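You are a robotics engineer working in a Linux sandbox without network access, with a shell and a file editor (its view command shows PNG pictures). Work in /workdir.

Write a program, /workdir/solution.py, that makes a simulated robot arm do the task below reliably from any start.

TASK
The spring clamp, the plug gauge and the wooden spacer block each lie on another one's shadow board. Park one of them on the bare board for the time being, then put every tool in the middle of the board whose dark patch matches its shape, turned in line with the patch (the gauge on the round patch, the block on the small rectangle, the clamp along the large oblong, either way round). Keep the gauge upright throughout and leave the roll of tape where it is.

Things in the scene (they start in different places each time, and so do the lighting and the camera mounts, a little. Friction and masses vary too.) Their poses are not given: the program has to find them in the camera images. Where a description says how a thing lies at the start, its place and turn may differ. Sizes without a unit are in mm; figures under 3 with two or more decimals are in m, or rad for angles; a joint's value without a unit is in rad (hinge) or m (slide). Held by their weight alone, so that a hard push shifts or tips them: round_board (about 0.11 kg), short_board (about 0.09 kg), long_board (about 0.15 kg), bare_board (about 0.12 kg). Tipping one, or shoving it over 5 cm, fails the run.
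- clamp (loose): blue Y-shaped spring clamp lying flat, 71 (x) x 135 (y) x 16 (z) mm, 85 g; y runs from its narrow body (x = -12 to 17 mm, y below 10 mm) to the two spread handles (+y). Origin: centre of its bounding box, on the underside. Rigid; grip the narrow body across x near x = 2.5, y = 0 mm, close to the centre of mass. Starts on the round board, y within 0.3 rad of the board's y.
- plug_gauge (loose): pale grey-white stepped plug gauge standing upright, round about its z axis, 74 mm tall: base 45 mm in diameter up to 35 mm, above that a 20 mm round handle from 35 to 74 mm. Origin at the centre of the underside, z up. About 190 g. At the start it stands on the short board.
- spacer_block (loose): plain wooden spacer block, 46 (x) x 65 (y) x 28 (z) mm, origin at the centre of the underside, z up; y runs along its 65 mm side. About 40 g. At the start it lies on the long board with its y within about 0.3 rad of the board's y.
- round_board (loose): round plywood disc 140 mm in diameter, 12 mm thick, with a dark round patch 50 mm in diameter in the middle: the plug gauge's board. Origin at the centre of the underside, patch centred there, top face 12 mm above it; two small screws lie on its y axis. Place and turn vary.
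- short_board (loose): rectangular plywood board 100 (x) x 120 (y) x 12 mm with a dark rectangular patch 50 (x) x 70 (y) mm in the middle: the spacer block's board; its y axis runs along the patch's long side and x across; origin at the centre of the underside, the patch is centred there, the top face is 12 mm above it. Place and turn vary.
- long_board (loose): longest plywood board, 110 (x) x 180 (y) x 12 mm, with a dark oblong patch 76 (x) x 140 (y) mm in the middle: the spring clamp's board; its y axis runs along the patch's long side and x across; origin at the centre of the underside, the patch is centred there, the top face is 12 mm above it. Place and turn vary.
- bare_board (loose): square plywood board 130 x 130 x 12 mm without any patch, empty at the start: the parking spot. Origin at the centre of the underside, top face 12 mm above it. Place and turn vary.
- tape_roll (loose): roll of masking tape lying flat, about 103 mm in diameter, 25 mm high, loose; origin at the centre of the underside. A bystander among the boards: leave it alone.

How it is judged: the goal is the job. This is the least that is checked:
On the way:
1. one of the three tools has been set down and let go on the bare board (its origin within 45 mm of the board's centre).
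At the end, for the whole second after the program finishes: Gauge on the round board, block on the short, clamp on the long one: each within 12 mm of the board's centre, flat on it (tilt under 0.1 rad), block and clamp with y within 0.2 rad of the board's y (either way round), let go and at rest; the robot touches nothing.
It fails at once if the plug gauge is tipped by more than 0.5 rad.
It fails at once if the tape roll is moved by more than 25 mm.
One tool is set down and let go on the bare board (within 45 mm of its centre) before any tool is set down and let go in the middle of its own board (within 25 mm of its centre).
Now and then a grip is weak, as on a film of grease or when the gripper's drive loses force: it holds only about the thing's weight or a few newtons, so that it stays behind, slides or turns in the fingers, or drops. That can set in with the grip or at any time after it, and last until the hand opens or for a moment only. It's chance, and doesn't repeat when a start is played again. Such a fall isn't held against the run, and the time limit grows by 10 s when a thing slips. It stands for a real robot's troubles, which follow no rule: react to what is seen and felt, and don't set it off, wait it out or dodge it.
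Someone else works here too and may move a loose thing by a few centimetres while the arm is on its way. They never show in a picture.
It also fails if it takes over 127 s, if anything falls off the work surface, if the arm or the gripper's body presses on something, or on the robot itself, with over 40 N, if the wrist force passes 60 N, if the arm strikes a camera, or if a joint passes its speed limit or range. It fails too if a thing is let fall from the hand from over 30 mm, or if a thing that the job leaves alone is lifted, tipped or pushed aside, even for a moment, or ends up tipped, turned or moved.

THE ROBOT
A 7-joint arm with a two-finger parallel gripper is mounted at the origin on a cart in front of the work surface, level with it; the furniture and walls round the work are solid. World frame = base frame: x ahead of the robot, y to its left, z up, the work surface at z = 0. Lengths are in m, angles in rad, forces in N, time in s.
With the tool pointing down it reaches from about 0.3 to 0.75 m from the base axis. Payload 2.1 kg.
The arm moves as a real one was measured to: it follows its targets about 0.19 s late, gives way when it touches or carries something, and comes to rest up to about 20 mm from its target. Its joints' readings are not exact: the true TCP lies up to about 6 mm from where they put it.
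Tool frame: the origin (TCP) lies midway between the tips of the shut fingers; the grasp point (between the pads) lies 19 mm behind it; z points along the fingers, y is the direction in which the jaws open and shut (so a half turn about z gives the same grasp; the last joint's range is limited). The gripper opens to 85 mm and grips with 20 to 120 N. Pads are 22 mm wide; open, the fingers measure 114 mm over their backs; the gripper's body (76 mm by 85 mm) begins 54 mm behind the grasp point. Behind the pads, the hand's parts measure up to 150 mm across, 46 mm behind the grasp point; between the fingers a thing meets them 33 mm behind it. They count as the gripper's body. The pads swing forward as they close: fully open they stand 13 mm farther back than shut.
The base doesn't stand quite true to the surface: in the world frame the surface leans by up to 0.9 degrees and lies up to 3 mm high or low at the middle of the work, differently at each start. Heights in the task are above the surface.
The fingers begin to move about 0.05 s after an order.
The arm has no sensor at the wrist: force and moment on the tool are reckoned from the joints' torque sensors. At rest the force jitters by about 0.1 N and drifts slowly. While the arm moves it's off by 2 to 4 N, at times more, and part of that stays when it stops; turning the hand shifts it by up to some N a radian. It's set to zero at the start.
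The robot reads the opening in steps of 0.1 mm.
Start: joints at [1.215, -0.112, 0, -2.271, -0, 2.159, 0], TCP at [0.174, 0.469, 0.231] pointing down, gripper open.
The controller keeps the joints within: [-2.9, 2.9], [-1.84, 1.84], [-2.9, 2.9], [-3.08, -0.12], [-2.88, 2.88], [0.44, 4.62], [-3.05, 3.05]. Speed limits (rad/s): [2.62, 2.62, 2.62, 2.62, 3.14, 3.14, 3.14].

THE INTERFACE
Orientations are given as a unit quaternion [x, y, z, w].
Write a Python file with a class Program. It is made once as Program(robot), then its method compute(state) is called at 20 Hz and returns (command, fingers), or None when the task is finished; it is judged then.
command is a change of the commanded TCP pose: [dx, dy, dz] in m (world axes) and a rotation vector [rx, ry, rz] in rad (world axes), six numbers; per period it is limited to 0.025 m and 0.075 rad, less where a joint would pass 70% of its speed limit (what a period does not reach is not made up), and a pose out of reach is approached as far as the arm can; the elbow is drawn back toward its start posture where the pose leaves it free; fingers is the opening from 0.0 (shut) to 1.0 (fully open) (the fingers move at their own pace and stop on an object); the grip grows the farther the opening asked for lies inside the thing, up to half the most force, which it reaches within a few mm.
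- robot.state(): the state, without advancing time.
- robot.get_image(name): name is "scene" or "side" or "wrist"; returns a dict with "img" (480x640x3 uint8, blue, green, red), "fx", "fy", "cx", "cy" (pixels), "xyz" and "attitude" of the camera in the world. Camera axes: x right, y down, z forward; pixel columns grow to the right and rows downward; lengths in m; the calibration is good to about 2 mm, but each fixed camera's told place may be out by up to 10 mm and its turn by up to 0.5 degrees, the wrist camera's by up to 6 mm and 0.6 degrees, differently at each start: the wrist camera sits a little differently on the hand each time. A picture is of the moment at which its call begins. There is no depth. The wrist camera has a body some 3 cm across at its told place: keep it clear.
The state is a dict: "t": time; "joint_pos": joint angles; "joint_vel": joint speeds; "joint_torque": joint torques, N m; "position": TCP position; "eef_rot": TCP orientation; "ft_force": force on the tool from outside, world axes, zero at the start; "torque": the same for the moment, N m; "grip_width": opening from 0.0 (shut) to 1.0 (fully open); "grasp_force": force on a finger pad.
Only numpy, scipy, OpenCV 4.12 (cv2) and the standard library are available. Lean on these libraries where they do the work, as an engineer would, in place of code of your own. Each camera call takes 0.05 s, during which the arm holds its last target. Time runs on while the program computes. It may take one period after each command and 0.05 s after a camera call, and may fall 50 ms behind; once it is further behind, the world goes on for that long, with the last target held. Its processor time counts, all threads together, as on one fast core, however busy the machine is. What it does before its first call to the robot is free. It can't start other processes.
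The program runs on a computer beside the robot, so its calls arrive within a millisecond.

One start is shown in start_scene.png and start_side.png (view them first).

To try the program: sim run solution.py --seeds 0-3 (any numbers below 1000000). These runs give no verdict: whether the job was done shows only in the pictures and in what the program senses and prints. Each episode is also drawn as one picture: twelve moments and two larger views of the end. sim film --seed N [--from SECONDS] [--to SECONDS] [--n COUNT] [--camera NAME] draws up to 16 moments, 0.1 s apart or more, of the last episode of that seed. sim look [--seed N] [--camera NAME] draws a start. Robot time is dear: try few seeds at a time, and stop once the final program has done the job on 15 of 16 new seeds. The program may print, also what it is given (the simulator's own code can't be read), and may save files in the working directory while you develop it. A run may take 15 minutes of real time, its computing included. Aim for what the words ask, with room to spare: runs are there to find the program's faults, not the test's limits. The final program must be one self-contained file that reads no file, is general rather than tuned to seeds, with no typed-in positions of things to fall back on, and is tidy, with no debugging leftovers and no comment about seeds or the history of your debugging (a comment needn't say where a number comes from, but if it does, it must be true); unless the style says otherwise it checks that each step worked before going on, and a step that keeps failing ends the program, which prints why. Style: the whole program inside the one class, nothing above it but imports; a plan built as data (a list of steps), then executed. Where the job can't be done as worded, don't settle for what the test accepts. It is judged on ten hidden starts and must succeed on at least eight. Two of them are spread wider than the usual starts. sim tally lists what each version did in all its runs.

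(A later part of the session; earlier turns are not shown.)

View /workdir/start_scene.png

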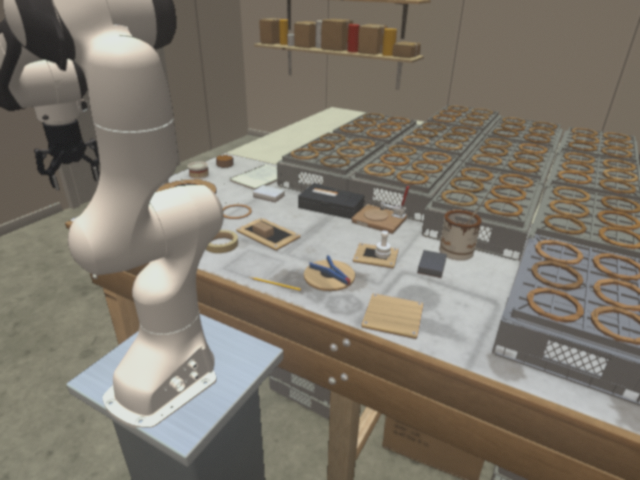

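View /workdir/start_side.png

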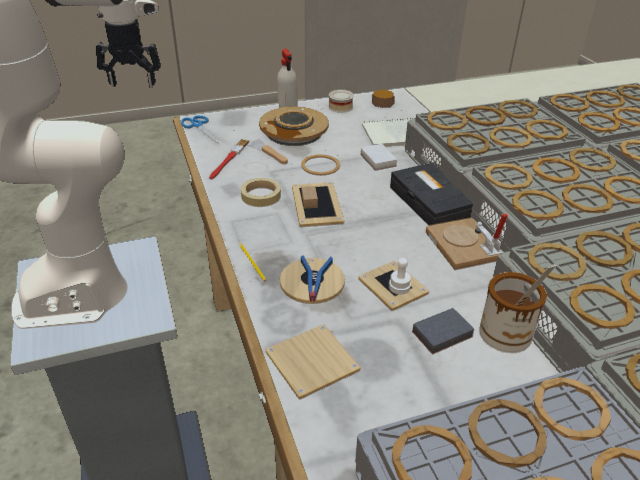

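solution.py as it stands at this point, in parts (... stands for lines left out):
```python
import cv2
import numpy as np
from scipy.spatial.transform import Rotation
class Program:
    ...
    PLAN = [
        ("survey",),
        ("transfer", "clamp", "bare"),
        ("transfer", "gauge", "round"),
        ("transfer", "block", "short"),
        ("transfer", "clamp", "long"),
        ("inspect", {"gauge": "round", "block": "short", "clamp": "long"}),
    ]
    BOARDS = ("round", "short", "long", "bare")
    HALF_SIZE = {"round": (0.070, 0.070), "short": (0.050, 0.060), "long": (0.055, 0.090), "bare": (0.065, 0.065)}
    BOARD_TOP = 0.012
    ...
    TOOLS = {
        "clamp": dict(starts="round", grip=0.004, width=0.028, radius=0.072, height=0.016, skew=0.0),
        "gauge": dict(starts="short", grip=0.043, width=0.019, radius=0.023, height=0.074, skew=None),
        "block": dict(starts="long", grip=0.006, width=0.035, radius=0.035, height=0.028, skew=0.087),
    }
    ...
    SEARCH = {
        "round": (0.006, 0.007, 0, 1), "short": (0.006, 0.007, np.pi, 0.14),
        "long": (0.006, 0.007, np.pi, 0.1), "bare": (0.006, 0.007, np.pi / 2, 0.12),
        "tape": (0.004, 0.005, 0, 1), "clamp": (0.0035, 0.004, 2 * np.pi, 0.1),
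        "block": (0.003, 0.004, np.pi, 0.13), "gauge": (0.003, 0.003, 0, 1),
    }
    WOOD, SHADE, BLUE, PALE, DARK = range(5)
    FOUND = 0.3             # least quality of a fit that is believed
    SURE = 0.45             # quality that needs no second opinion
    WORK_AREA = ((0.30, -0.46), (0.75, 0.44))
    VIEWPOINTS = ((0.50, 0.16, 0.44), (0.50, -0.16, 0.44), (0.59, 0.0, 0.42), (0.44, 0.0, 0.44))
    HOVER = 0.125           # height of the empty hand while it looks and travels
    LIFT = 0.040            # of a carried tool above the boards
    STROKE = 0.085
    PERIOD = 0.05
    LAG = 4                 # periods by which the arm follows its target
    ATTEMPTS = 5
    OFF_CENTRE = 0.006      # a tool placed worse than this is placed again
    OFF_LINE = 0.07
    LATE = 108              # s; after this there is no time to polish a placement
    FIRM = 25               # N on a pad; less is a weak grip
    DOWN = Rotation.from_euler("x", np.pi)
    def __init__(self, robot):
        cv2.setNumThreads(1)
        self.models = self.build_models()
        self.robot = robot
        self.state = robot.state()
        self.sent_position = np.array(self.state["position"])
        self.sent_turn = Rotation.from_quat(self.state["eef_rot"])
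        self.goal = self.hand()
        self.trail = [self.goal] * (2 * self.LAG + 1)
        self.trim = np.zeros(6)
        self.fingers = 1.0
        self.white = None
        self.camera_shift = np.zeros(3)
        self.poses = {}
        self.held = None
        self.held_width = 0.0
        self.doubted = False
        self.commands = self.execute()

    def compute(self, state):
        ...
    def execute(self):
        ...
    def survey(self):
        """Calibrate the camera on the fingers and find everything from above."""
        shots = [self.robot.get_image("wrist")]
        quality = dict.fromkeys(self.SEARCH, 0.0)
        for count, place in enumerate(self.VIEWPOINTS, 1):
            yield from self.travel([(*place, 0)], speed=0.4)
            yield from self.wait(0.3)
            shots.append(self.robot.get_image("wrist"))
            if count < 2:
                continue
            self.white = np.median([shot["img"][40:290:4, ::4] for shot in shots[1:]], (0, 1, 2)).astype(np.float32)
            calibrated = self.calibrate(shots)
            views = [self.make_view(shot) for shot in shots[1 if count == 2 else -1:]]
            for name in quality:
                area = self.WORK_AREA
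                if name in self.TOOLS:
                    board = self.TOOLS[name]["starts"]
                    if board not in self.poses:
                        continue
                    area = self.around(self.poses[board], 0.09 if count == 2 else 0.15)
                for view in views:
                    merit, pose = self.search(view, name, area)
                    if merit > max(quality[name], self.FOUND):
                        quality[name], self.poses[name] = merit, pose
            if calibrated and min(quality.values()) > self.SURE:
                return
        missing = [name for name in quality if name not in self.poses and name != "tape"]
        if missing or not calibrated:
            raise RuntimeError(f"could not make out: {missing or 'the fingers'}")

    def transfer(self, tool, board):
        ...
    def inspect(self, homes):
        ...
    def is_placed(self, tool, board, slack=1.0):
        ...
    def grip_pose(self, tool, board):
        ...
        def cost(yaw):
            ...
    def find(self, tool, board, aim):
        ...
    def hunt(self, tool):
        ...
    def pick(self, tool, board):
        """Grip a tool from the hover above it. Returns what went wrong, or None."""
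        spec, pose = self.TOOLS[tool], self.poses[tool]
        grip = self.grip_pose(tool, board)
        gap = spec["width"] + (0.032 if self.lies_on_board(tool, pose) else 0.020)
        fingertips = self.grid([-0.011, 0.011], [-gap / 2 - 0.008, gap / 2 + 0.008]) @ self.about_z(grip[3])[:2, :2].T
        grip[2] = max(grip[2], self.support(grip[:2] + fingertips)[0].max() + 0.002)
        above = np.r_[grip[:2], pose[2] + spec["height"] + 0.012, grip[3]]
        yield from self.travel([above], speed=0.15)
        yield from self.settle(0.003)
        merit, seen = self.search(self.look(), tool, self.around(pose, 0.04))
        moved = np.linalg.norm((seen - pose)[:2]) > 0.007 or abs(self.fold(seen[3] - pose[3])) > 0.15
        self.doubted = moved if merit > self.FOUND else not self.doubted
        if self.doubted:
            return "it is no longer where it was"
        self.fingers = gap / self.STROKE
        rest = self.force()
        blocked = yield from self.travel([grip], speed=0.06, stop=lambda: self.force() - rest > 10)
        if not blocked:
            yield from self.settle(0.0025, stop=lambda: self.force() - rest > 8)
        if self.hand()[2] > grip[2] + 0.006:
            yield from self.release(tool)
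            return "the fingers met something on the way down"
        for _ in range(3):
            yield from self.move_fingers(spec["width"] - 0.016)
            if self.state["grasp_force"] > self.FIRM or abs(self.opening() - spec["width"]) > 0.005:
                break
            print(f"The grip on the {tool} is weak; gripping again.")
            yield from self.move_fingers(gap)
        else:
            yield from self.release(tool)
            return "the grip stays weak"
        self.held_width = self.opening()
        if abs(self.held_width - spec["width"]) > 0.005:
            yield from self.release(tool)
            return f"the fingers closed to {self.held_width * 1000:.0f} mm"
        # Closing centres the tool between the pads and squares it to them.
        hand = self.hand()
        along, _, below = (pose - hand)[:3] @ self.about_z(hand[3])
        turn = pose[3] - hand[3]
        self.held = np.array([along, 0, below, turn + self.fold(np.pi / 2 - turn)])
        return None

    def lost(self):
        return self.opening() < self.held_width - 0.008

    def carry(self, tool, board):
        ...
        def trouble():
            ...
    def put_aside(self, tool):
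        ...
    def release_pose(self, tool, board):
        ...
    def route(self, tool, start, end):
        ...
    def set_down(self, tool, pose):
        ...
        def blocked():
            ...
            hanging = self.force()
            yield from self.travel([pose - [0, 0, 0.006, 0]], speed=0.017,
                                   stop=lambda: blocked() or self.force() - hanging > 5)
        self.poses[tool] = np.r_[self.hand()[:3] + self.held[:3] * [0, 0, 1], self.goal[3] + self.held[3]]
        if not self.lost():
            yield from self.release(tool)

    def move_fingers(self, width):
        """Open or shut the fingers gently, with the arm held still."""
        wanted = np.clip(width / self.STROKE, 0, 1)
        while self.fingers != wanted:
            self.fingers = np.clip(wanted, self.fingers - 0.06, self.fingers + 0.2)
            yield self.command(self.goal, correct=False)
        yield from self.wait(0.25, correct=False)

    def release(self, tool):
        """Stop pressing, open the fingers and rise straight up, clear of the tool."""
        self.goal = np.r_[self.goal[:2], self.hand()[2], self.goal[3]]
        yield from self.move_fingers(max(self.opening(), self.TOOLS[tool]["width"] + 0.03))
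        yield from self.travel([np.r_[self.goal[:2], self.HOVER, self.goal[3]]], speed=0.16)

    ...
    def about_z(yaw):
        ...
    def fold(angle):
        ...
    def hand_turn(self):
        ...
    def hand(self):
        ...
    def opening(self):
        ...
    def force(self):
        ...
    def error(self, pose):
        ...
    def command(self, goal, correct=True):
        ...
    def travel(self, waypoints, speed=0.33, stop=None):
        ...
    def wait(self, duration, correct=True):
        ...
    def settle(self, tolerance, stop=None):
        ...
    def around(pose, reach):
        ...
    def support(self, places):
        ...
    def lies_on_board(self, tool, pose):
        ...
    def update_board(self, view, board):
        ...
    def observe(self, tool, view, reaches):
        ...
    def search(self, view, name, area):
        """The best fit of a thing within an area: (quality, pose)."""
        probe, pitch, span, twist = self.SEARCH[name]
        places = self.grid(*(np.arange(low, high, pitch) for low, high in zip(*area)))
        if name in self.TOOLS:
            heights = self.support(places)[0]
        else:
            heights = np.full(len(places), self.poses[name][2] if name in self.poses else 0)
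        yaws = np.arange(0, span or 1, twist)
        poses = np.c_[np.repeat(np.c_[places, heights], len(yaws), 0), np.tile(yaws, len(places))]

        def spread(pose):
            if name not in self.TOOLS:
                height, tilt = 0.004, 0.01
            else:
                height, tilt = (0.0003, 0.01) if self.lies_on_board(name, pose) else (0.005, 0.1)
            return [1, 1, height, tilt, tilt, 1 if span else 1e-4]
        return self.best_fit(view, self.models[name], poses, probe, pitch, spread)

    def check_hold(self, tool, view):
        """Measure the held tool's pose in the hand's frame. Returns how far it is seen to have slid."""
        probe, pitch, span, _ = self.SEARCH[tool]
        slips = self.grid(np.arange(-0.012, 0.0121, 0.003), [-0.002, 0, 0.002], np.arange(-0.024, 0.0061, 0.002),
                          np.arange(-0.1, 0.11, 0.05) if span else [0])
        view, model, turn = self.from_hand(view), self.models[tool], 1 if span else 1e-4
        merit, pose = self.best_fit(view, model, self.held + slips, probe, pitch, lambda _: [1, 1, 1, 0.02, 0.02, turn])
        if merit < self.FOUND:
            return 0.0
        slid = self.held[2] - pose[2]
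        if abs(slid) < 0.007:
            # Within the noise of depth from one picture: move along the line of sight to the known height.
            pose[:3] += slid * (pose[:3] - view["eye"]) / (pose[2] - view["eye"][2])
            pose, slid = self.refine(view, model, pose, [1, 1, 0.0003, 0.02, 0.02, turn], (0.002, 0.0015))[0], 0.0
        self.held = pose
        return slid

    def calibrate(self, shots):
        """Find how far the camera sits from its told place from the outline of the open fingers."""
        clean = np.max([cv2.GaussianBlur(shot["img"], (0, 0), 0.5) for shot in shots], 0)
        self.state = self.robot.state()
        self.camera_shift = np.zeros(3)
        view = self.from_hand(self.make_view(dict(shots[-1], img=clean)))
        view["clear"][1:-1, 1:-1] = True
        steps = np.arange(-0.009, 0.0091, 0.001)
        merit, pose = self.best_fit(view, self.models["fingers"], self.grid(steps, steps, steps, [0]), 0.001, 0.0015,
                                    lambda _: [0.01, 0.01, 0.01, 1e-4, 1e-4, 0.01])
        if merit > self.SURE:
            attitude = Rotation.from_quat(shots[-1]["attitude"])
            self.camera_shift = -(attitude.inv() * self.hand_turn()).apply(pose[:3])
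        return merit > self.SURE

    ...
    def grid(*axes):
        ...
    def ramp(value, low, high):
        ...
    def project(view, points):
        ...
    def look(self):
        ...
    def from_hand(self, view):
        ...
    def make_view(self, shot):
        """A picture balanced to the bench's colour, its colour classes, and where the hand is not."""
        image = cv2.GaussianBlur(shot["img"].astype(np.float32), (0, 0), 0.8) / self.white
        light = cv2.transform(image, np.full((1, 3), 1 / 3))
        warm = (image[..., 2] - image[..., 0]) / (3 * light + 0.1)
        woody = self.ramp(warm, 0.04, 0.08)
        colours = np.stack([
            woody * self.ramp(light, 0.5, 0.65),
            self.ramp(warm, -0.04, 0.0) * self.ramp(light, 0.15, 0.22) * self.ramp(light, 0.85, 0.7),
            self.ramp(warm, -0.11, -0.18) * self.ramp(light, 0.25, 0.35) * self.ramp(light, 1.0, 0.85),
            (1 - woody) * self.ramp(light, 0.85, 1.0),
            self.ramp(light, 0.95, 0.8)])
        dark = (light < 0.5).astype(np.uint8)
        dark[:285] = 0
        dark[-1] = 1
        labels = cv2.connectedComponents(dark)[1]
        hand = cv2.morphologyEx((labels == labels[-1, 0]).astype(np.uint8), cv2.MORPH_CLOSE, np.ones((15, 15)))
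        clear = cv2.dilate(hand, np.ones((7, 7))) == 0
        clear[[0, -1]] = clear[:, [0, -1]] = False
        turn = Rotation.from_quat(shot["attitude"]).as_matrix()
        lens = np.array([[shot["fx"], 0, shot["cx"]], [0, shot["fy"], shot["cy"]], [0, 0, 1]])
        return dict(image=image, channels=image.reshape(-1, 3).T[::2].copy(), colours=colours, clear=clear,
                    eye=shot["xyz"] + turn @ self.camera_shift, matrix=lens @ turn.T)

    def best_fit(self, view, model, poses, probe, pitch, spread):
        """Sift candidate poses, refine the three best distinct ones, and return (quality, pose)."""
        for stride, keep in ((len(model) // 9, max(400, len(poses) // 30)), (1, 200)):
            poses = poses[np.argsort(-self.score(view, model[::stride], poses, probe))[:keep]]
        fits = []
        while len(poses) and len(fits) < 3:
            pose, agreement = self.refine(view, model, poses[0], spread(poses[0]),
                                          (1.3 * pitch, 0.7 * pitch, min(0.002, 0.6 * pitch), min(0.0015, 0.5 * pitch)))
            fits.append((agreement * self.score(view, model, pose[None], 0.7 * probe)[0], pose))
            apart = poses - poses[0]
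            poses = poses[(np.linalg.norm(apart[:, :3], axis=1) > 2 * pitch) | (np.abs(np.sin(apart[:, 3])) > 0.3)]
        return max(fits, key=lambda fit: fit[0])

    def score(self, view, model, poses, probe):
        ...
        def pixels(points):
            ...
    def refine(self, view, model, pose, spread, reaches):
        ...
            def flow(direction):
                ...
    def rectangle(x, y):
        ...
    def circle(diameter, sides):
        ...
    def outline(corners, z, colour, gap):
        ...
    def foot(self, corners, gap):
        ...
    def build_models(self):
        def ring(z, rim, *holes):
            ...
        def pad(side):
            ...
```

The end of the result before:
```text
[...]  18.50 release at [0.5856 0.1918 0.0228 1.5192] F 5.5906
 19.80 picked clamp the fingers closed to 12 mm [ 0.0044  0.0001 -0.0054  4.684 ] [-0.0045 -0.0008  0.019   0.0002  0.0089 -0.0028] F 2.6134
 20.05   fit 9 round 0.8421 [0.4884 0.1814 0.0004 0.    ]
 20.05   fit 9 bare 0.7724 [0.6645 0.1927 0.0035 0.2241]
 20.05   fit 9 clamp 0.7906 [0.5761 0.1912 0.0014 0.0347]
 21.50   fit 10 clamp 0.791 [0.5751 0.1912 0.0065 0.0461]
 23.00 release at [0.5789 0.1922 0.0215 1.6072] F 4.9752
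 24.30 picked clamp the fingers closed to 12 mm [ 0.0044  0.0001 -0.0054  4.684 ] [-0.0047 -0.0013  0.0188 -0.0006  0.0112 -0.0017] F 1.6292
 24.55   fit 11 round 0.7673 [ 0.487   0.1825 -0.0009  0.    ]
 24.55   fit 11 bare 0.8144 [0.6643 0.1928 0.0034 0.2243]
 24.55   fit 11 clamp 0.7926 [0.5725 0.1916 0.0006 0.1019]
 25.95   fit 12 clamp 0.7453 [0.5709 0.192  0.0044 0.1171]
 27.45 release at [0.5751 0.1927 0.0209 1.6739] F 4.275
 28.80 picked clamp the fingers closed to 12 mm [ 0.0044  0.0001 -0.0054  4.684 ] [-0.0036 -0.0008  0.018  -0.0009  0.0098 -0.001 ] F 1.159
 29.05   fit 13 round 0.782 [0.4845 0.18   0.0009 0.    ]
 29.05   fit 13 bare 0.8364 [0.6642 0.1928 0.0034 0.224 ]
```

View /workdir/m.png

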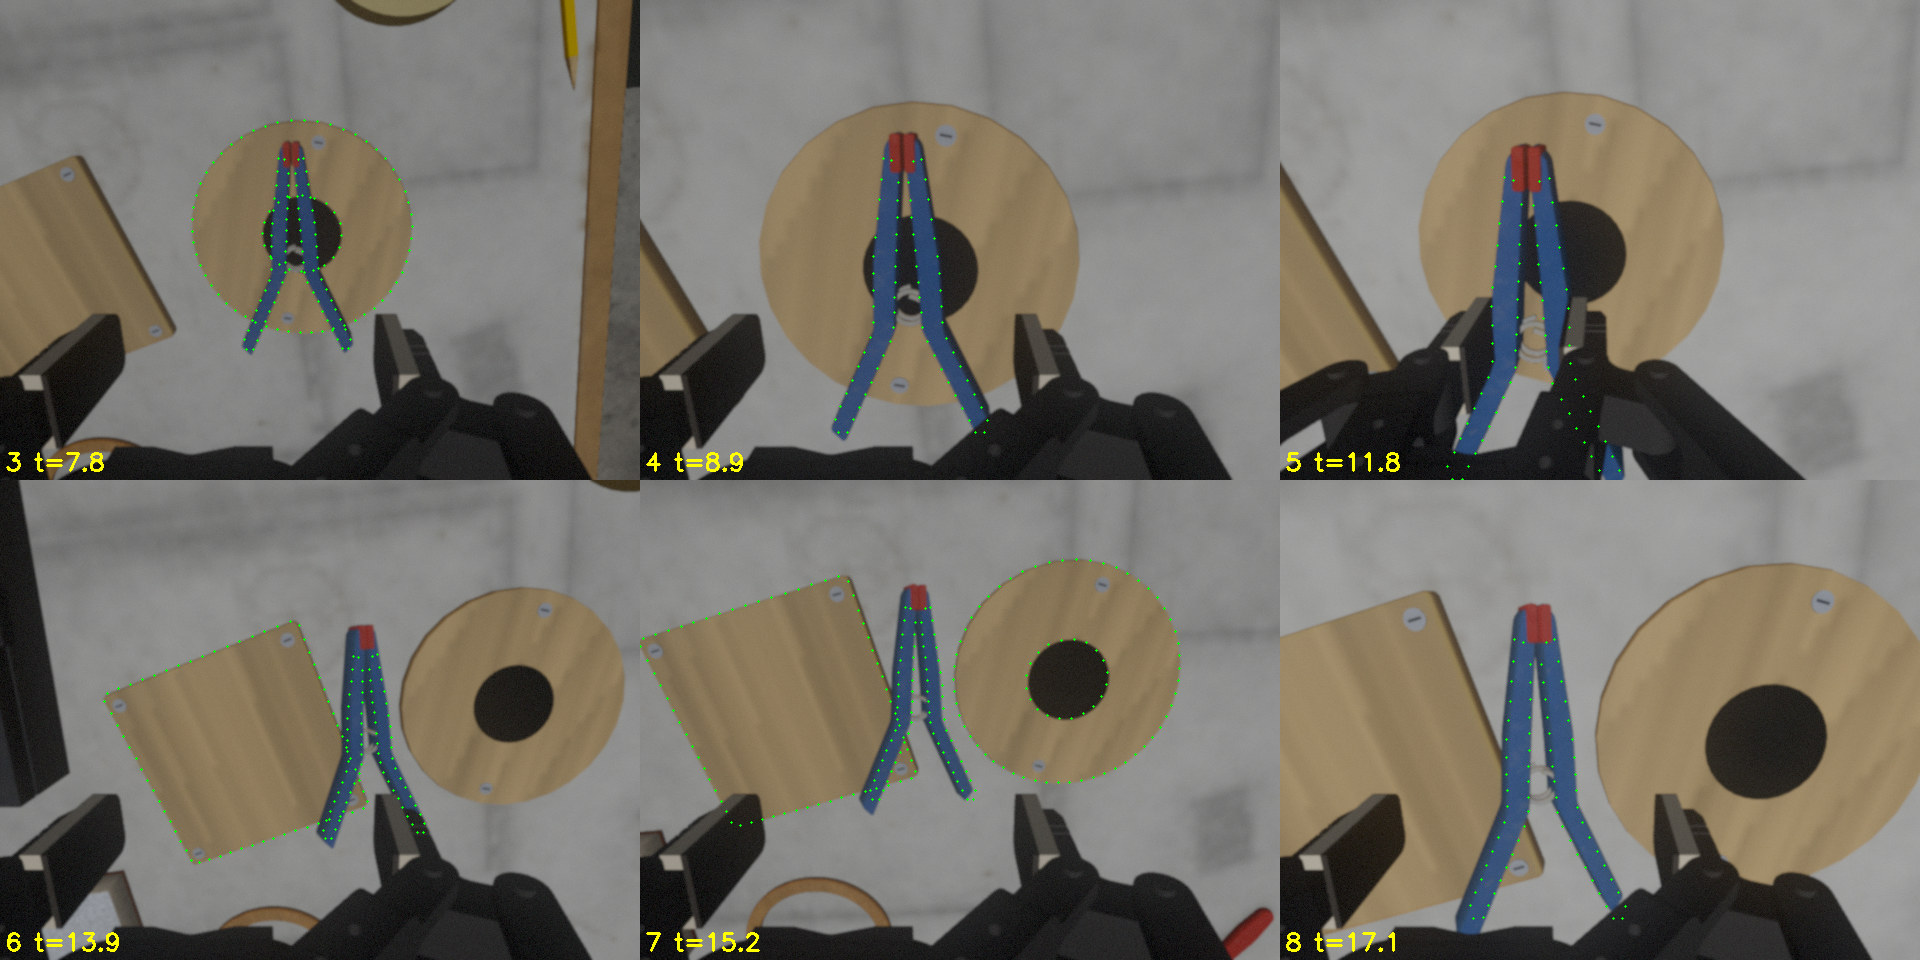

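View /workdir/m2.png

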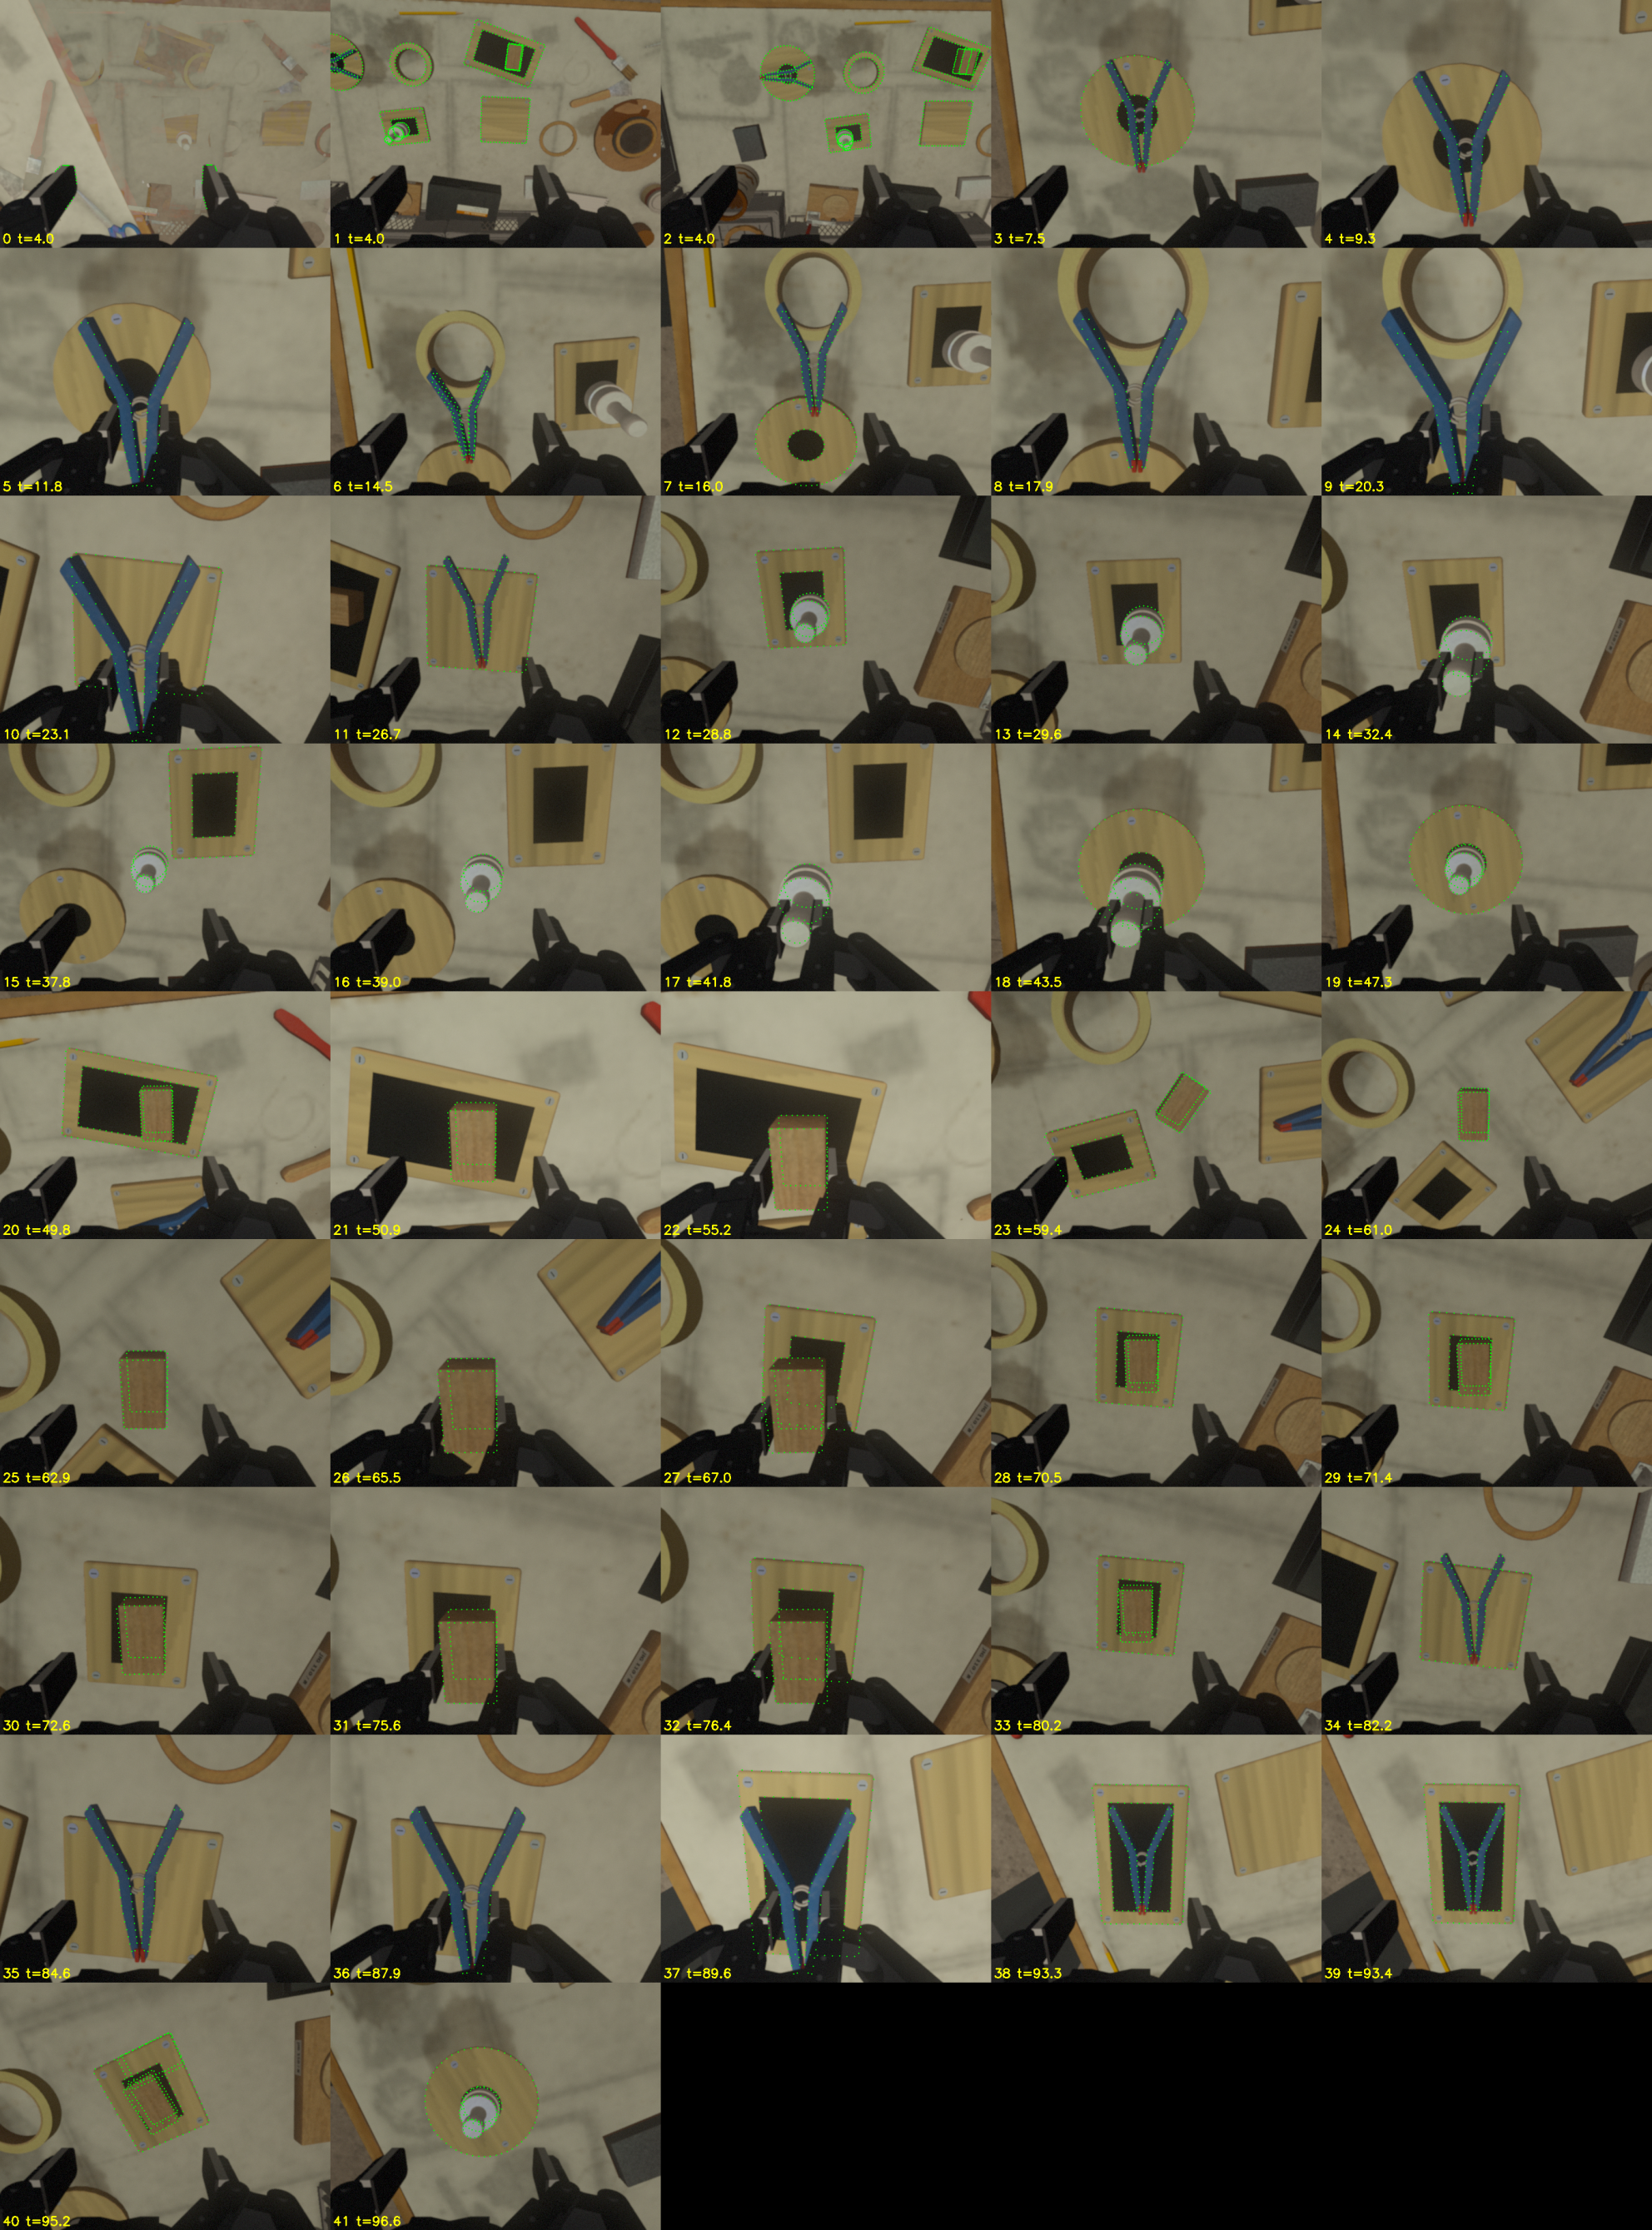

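```bash
cd /workdir; cp solution.py old.py; python3 - <<'E'
s=open('solution.py').read()
def rep(a,b):
    global s
    assert s.count(a)==1,a
    s=s.replace(a,b)
rep('''        woody = self.ramp(warm, 0.04, 0.08)
''','''        # The exposure changes from picture to picture: scale by the bench as it shows in this one.
        bench = light[:290:4, ::4][(np.abs(warm[:290:4, ::4]) < 0.03) & (light[:290:4, ::4] > 0.45)]
        exposure = np.median(bench) if len(bench) > 300 else 1
        image, light = image / exposure, light / exposure
        woody = self.ramp(warm, 0.04, 0.08)
''')
rep("woody * self.ramp(light, 0.5, 0.65)","woody * self.ramp(light, 0.48, 0.62)")
rep("[-0.002, 0, 0.002], np.arange(-0.024","[0], np.arange(-0.024")
rep("lambda _: [1, 1, 1, 0.02, 0.02, turn])","lambda _: [1, 2e-4, 1, 0.02, 0.02, turn])")
rep("[1, 1, 0.0003, 0.02, 0.02, turn]","[1, 2e-4, 3e-4, 0.02, 0.02, turn]")
rep("else (0.005, 0.1)","else (0.015, 0.15)")
open('solution.py','w').write(s)
E
cat > replay.py <<'E'
import sys,glob,pickle,numpy as np,importlib,collections
np.set_printoptions(precision=3,suppress=True,linewidth=200)
def run(mod):
    Pr=importlib.import_module(mod).Program; P=Pr.__new__(Pr); P.models=P.build_models(); out={}
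    for f in sorted(glob.glob('r/*'))[5:]:
        d=pickle.load(open(f,'rb')); P.white=d['white']; P.camera_shift=d['shift']; P.poses={}; last=None
        for j,n,q,p,e,m in d['fits']:
            if n=='fingers' or q<.3: continue
            if j!=last: v=P.make_view(d['shots'][j]); last=j
            if abs(p[0])<.1:
                P.state=d['shots'][j]['st']; P.held=p.copy(); P.held[1]=0; bf=P.best_fit; r=[]
                P.best_fit=lambda *a:(r.append(bf(*a)),r[-1])[1]; P.check_hold(n,v); del P.best_fit
                out[f[-12:-4],j,'held '+n]=(r[0][0],P.held-p); continue
            P.poses[n]=p
            if e[2]<.4:
                q2,p2=P.search(v,n,P.around(p+[.0013,-.0022,0,0],.06)); out[f[-12:-4],j,n]=(q2,p2-p)
    return out
for mod in sys.argv[1:]:
    o=run(mod); Q=collections.defaultdict(list); print(mod)
    for k,(q,dp) in o.items():
        Q[k[2]].append(q)
        if np.linalg.norm(dp[:2])>.003 or q<.4: print('   ',k,round(q,2),dp)
    for n in sorted(Q): print(n,len(Q[n]),np.percentile(Q[n],[0,10,50,100]))
E
python3 replay.py old solution
```

```text
old
    ('59563937', 15, 'held block') 0.34 [-0.  0. -0.  0.]
    ('22508930', 27, 'held block') 0.57 [-0.     0.003 -0.     0.001]
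    ('22508930', 33, 'block') 0.4 [ 0.001  0.    -0.    -0.008]
    ('22508930', 40, 'block') 0.32 [ 0.015  0.045 -0.     1.483]
bare 21 [0.542 0.596 0.814 0.891]
block 26 [0.324 0.529 0.695 0.954]
clamp 49 [0.604 0.742 0.881 0.973]
gauge 22 [0.495 0.508 0.586 0.717]
held block 13 [0.337 0.52  0.602 0.697]
held clamp 23 [0.406 0.469 0.569 0.763]
held gauge 11 [0.401 0.401 0.484 0.52 ]
long 20 [0.505 0.519 0.883 0.941]
round 26 [0.558 0.578 0.739 0.842]
short 25 [0.454 0.491 0.739 0.923]
solution
    ('40715150', 11, 'held gauge') 0.39 [ 0.  0.  0. -0.]
    ('40715150', 13, 'block') 0.52 [-0.003 -0.004  0.    -0.007]
    ('59563937', 15, 'held block') 0.31 [-0.     0.     0.     0.003]
    ('59563937', 21, 'held clamp') 0.27 [ 0. -0.  0.  0.]
    ('52094186', 21, 'held clamp') 0.26 [ 0. -0.  0.  0.]
    ('60665467', 6, 'clamp') 0.53 [ 0.004 -0.003  0.001 -0.019]
    ('60665467', 11, 'clamp') 0.61 [-0.002 -0.004  0.02   0.013]
    ('22508930', 6, 'clamp') 0.72 [ 0.003  0.009  0.012 -0.004]
    ('22508930', 7, 'clamp') 0.87 [ 0.001  0.008  0.015 -0.004]
    ('22508930', 9, 'held clamp') 0.38 [-0.006  0.001  0.01  -0.007]
    ('22508930', 10, 'held clamp') 0.42 [-0.007  0.001  0.012 -0.009]
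    ('22508930', 40, 'block') 0.33 [0.015 0.045 0.    1.484]
bare 21 [0.542 0.622 0.814 0.891]
block 26 [0.33  0.523 0.69  0.998]
clamp 49 [0.532 0.717 0.877 0.973]
gauge 22 [0.45  0.474 0.578 0.727]
held block 13 [0.315 0.521 0.577 0.704]
held clamp 23 [0.26  0.389 0.547 0.729]
held gauge 11 [0.393 0.432 0.46  0.492]
long 20 [0.51  0.52  0.877 0.94 ]
round 26 [0.546 0.578 0.74  0.848]
short 25 [0.452 0.491 0.754 0.923]
```

```bash
cd /workdir; cat > v3.py <<'E'
import glob,pickle,numpy as np,cv2
from solution import Program as Pr
P=Pr.__new__(Pr); P.models=P.build_models(); T=[]
for k,j,c in(('22508930',40,(300,230)),('59563937',15,(280,300)),('52094186',21,(280,250)),('40715150',13,(300,250))):
    d=pickle.load(open(glob.glob(f'r/*{k}.pkl')[0],'rb')); P.white=d['white']; P.camera_shift=d['shift']; v=P.make_view(d['shots'][j])
    sl=np.s_[c[1]-120:c[1]+120,c[0]-120:c[0]+120]; print(d['white'],(d['shots'][j]['img'][100,100]/v['image'][100,100]/d['white']))
    C=v['colours']; im=[np.clip(v['image']*170,0,255),np.dstack([C[2],C[1],C[0]])*255*(.4+.6*v['clear'][...,None])]
    T.append(np.vstack([cv2.resize(i[sl].astype(np.uint8),None,fx=2,fy=2) for i in im]))
cv2.imwrite('m.png',np.hstack(T))
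E
python3 v3.py
```

View /workdir/m.png

```text
[104. 125. 133.] [0.9282273  0.9403879  0.94565934]
[106. 133. 141.] [1.0495325 1.0554129 1.0543978]
[122. 143. 149.] [1.2661477 1.2645422 1.263891 ]
[129. 135. 137.] [1.1129538 1.1161699 1.1152793]
```

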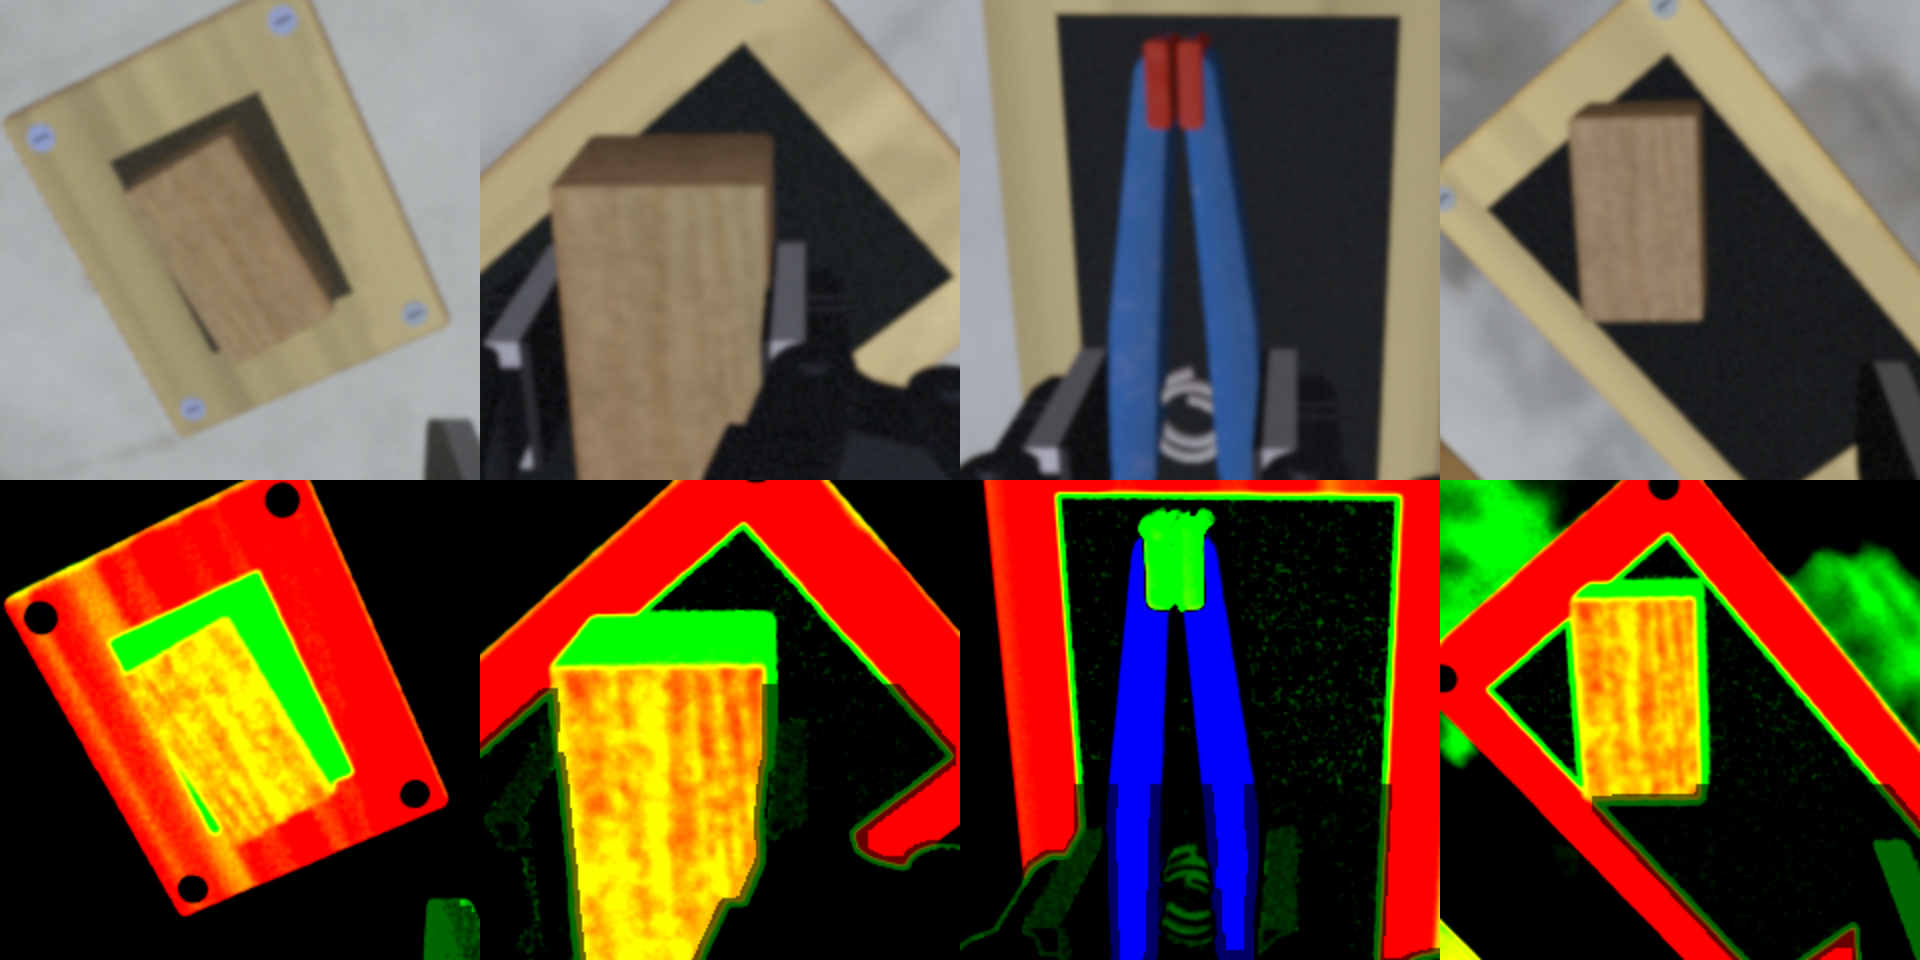

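```bash
cd /workdir; python3 - <<'E'
s=open('solution.py').read()
def rep(a,b):
    global s
    assert s.count(a)==1,a
    s=s.replace(a,b)
def between(a,b,new):
    global s
    i=s.index(a); j=s.index(b,i); s=s[:i]+new+s[j:]
rep('''        dark = (light < 0.5)''','''        # Green gives way to a boosted hue, which is all that tells some woods apart.
        image[..., 1] = cv2.GaussianBlur(cv2.transform(image, np.array([[-1.0, 3.0, -2.0]])), (0, 0), 1.2)
        dark = (light < 0.5)''')
rep("image.reshape(-1, 3).T[::2].copy()","image.reshape(-1, 3).T.copy()")
rep('''        clear[[0, -1]] = clear''','''        if self.state["grip_width"] > 0.98:
            clear |= self.clear_when_open
        clear[[0, -1]] = clear''')
rep("        self.poses = {}\n","        self.clear_when_open = False\n        self.poses = {}\n")
rep('''        view["clear"][1:-1, 1:-1] = True
''','''        self.clear_when_open = view["clear"].copy()
        view["clear"][1:-1, 1:-1] = True
''')
rep("(len(model) // 9,","(len(model) // 12,"); rep("len(fits) < 3","len(fits) < 4"); rep("the three best","the four best")
rep('''        if name in self.TOOLS:
            heights = self.support''','''        if name == "block":
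            view = self.without_board_rims(view)
        if name in self.TOOLS:
            heights = self.support''')
rep('''    def check_hold(''','''    def without_board_rims(self, view):
        """The view with the known boards' outlines blanked: a board's corner looks much like the block."""
        keep = np.ones(view["clear"].shape, np.uint8)
        for name in self.poses.keys() & self.BOARDS:
            pose, size = self.poses[name], 2 * np.array(self.HALF_SIZE[name]) - 0.004
            rim = self.circle(size[0], 24) if name == "round" else self.rectangle(*size)
            rim = np.c_[rim, np.full(len(rim), self.BOARD_TOP)] @ self.about_z(pose[3]).T + pose[:3]
            if ((rim - view["eye"]) @ view["matrix"][2]).min() > 0.05:
                thickness = round(0.005 * np.linalg.norm(view["matrix"][0]) / view["eye"][2])
                cv2.polylines(keep, [np.rint(self.project(view, rim)).astype(np.int32)], True, 0, thickness)
        return dict(view, colours=view["colours"] * keep)

    def check_hold(''')
between('        spec, pose = self.TOOLS[tool], self.poses[tool]\n        grip = self.grip_pose','        self.fingers = gap',
'''        spec, pose = self.TOOLS[tool], self.poses[tool]
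        above = self.grip_pose(tool, board) + [0, 0, spec["height"] - spec["grip"] + 0.012, 0]
        yield from self.travel([above], speed=0.15)
        yield from self.settle(0.003)
        merit, seen = self.search(self.look(), tool, self.around(pose, 0.04))
        miss = seen - pose
        confirmed = merit > self.FOUND and np.linalg.norm(miss[:2]) < 0.008 and abs(self.fold(miss[3])) < 0.15
        self.doubted = not confirmed and not self.doubted
        if self.doubted:
            return "it is no longer where it was"
        level = self.lies_on_board(tool, pose)
        if confirmed and not level:
            pose = self.poses[tool] = seen
        grip = self.grip_pose(tool, board)
        gap = spec["width"] + (0.032 if level else 0.018)
        fingertips = self.grid([-0.011, 0.011], [-gap / 2 - 0.008, gap / 2 + 0.008]) @ self.about_z(grip[3])[:2, :2].T
        grip[2] = max(grip[2], self.support(grip[:2] + fingertips)[0].max() + 0.002)
''')
between('        for _ in range(3):\n            yield from self.move_fingers','        # Closing centres','''        for _ in range(3):
            yield from self.move_fingers(0, gently_to=spec["width"] - 0.008)
            if self.state["grasp_force"] > self.FIRM or self.opening() < 0.005:
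                break
            print(f"The grip on the {tool} is weak; gripping again.")
            yield from self.move_fingers(gap)
        else:
            yield from self.release(tool)
            return "the grip stays weak"
        self.held_width = self.opening()
        # A clamp that has fallen beside a board may offer just one jaw, which will do to get it out.
        narrowest = 0.006 if tool == "clamp" and not level else spec["width"] - 0.005
        if not narrowest < self.held_width < spec["width"] + 0.006:
            yield from self.release(tool)
            return f"the fingers closed to {self.held_width * 1000:.0f} mm"
''')
rep("self.opening() < self.held_width - 0.008","self.opening() < 0.55 * self.held_width")
between("    def move_fingers(","    def release(",'''    def move_fingers(self, width):
        """Open or gently shut the fingers, with the arm held still."""
        wanted = min(width / self.STROKE, 1.0)
        while self.fingers != wanted:
            self.fingers = np.clip(wanted, self.fingers - 0.06, self.fingers + 0.2)
            yield self.command(self.goal, correct=False)
        yield from self.wait(0.2, correct=False)

''')
rep(', gently_to=spec["width"] - 0.008','')
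open('solution.py','w').write(s)
s=open('replay.py').read()
rep("P.poses={}; last=None","P.poses={}; last=None; P.clear_when_open=False; P.state=d['shots'][0]['st']; P.clear_when_open=P.make_view(d['shots'][0])['clear']")
rep("if j!=last: v=","if j!=last: P.state=d['shots'][j]['st']; v=")
rep("if e[2]<.4:","if e[2]<.4 or q>.45:")
rep("out[f[-12:-4],j,n]=(q2,p2-p)","out[f[-12:-4],j,n+' far'*int(e[2]>.4)]=(q2,p2-p)\n                if n in P.BOARDS and e[2]<.4 and 'block' in P.poses and np.linalg.norm(P.poses['block'][:2]-p[:2])>.15: out[f[-12:-4],j,'false']=(P.search(v,'block',P.around(p,.08))[0],np.zeros(4))")
rep(">.003 or q<.4:",">.003 or (q<.4)!=(k[2]=='false'):")
open('replay.py','w').write(s)
E
python3 replay.py solution
```

```text
solution
    ('40715150', 1, 'bare far') 0.91 [-0.001  0.005  0.01   0.005]
    ('40715150', 1, 'tape far') 0.69 [-0.004  0.005  0.006 -0.   ]
    ('40715150', 17, 'false') 0.86 [0. 0. 0. 0.]
    ('15687534', 18, 'false') 0.61 [0. 0. 0. 0.]
    ('59563937', 15, 'held block') 0.32 [-0.     0.     0.     0.003]
    ('59563937', 17, 'false') 0.93 [0. 0. 0. 0.]
    ('59563937', 21, 'held clamp') 0.28 [ 0. -0.  0.  0.]
    ('52094186', 17, 'false') 0.98 [0. 0. 0. 0.]
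    ('52094186', 21, 'held clamp') 0.26 [ 0. -0.  0.  0.]
    ('60665467', 1, 'bare far') 0.74 [ 0.003  0.001  0.    -0.001]
    ('60665467', 6, 'clamp') 0.36 [ 0.     0.007 -0.005 -0.026]
    ('60665467', 10, 'clamp') 0.55 [-0.    -0.006  0.004 -0.019]
    ('60665467', 12, 'clamp') 0.58 [ 0.    -0.005  0.004 -0.019]
    ('22508930', 2, 'long far') 0.68 [-0.001 -0.004  0.001 -0.003]
    ('22508930', 2, 'block far') 0.54 [ 0.     0.003 -0.006  0.005]
    ('22508930', 6, 'clamp') 0.72 [ 0.003  0.009  0.012 -0.001]
    ('22508930', 7, 'clamp') 0.84 [ 0.001  0.008  0.015 -0.001]
    ('22508930', 9, 'held clamp') 0.4 [-0.006  0.001  0.01  -0.005]
    ('22508930', 10, 'held clamp') 0.41 [-0.007  0.001  0.012 -0.01 ]
    ('22508930', 40, 'block') 0.21 [-0.002 -0.     0.    -0.074]
bare 21 [0.537 0.589 0.814 0.888]
bare far 12 [0.737 0.813 0.908 0.981]
block 26 [0.214 0.606 0.766 1.   ]
block far 10 [0.537 0.543 0.749 0.973]
clamp 49 [0.365 0.715 0.881 0.96 ]
clamp far 11 [0.462 0.532 0.832 0.893]
false 73 [0.008 0.017 0.073 0.98 ]
gauge 22 [0.415 0.469 0.585 0.747]
gauge far 11 [0.482 0.514 0.562 0.672]
held block 13 [0.324 0.568 0.594 0.707]
held clamp 23 [0.26  0.403 0.562 0.729]
held gauge 11 [0.414 0.416 0.459 0.492]
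long 20 [0.498 0.52  0.875 0.943]
long far 11 [0.683 0.778 0.906 0.985]
round 26 [0.546 0.585 0.757 0.849]
round far 9 [0.604 0.631 0.733 0.798]
short 25 [0.451 0.484 0.772 0.912]
short far 11 [0.566 0.618 0.721 0.897]
tape far 11 [0.689 0.786 0.924 0.996]
```

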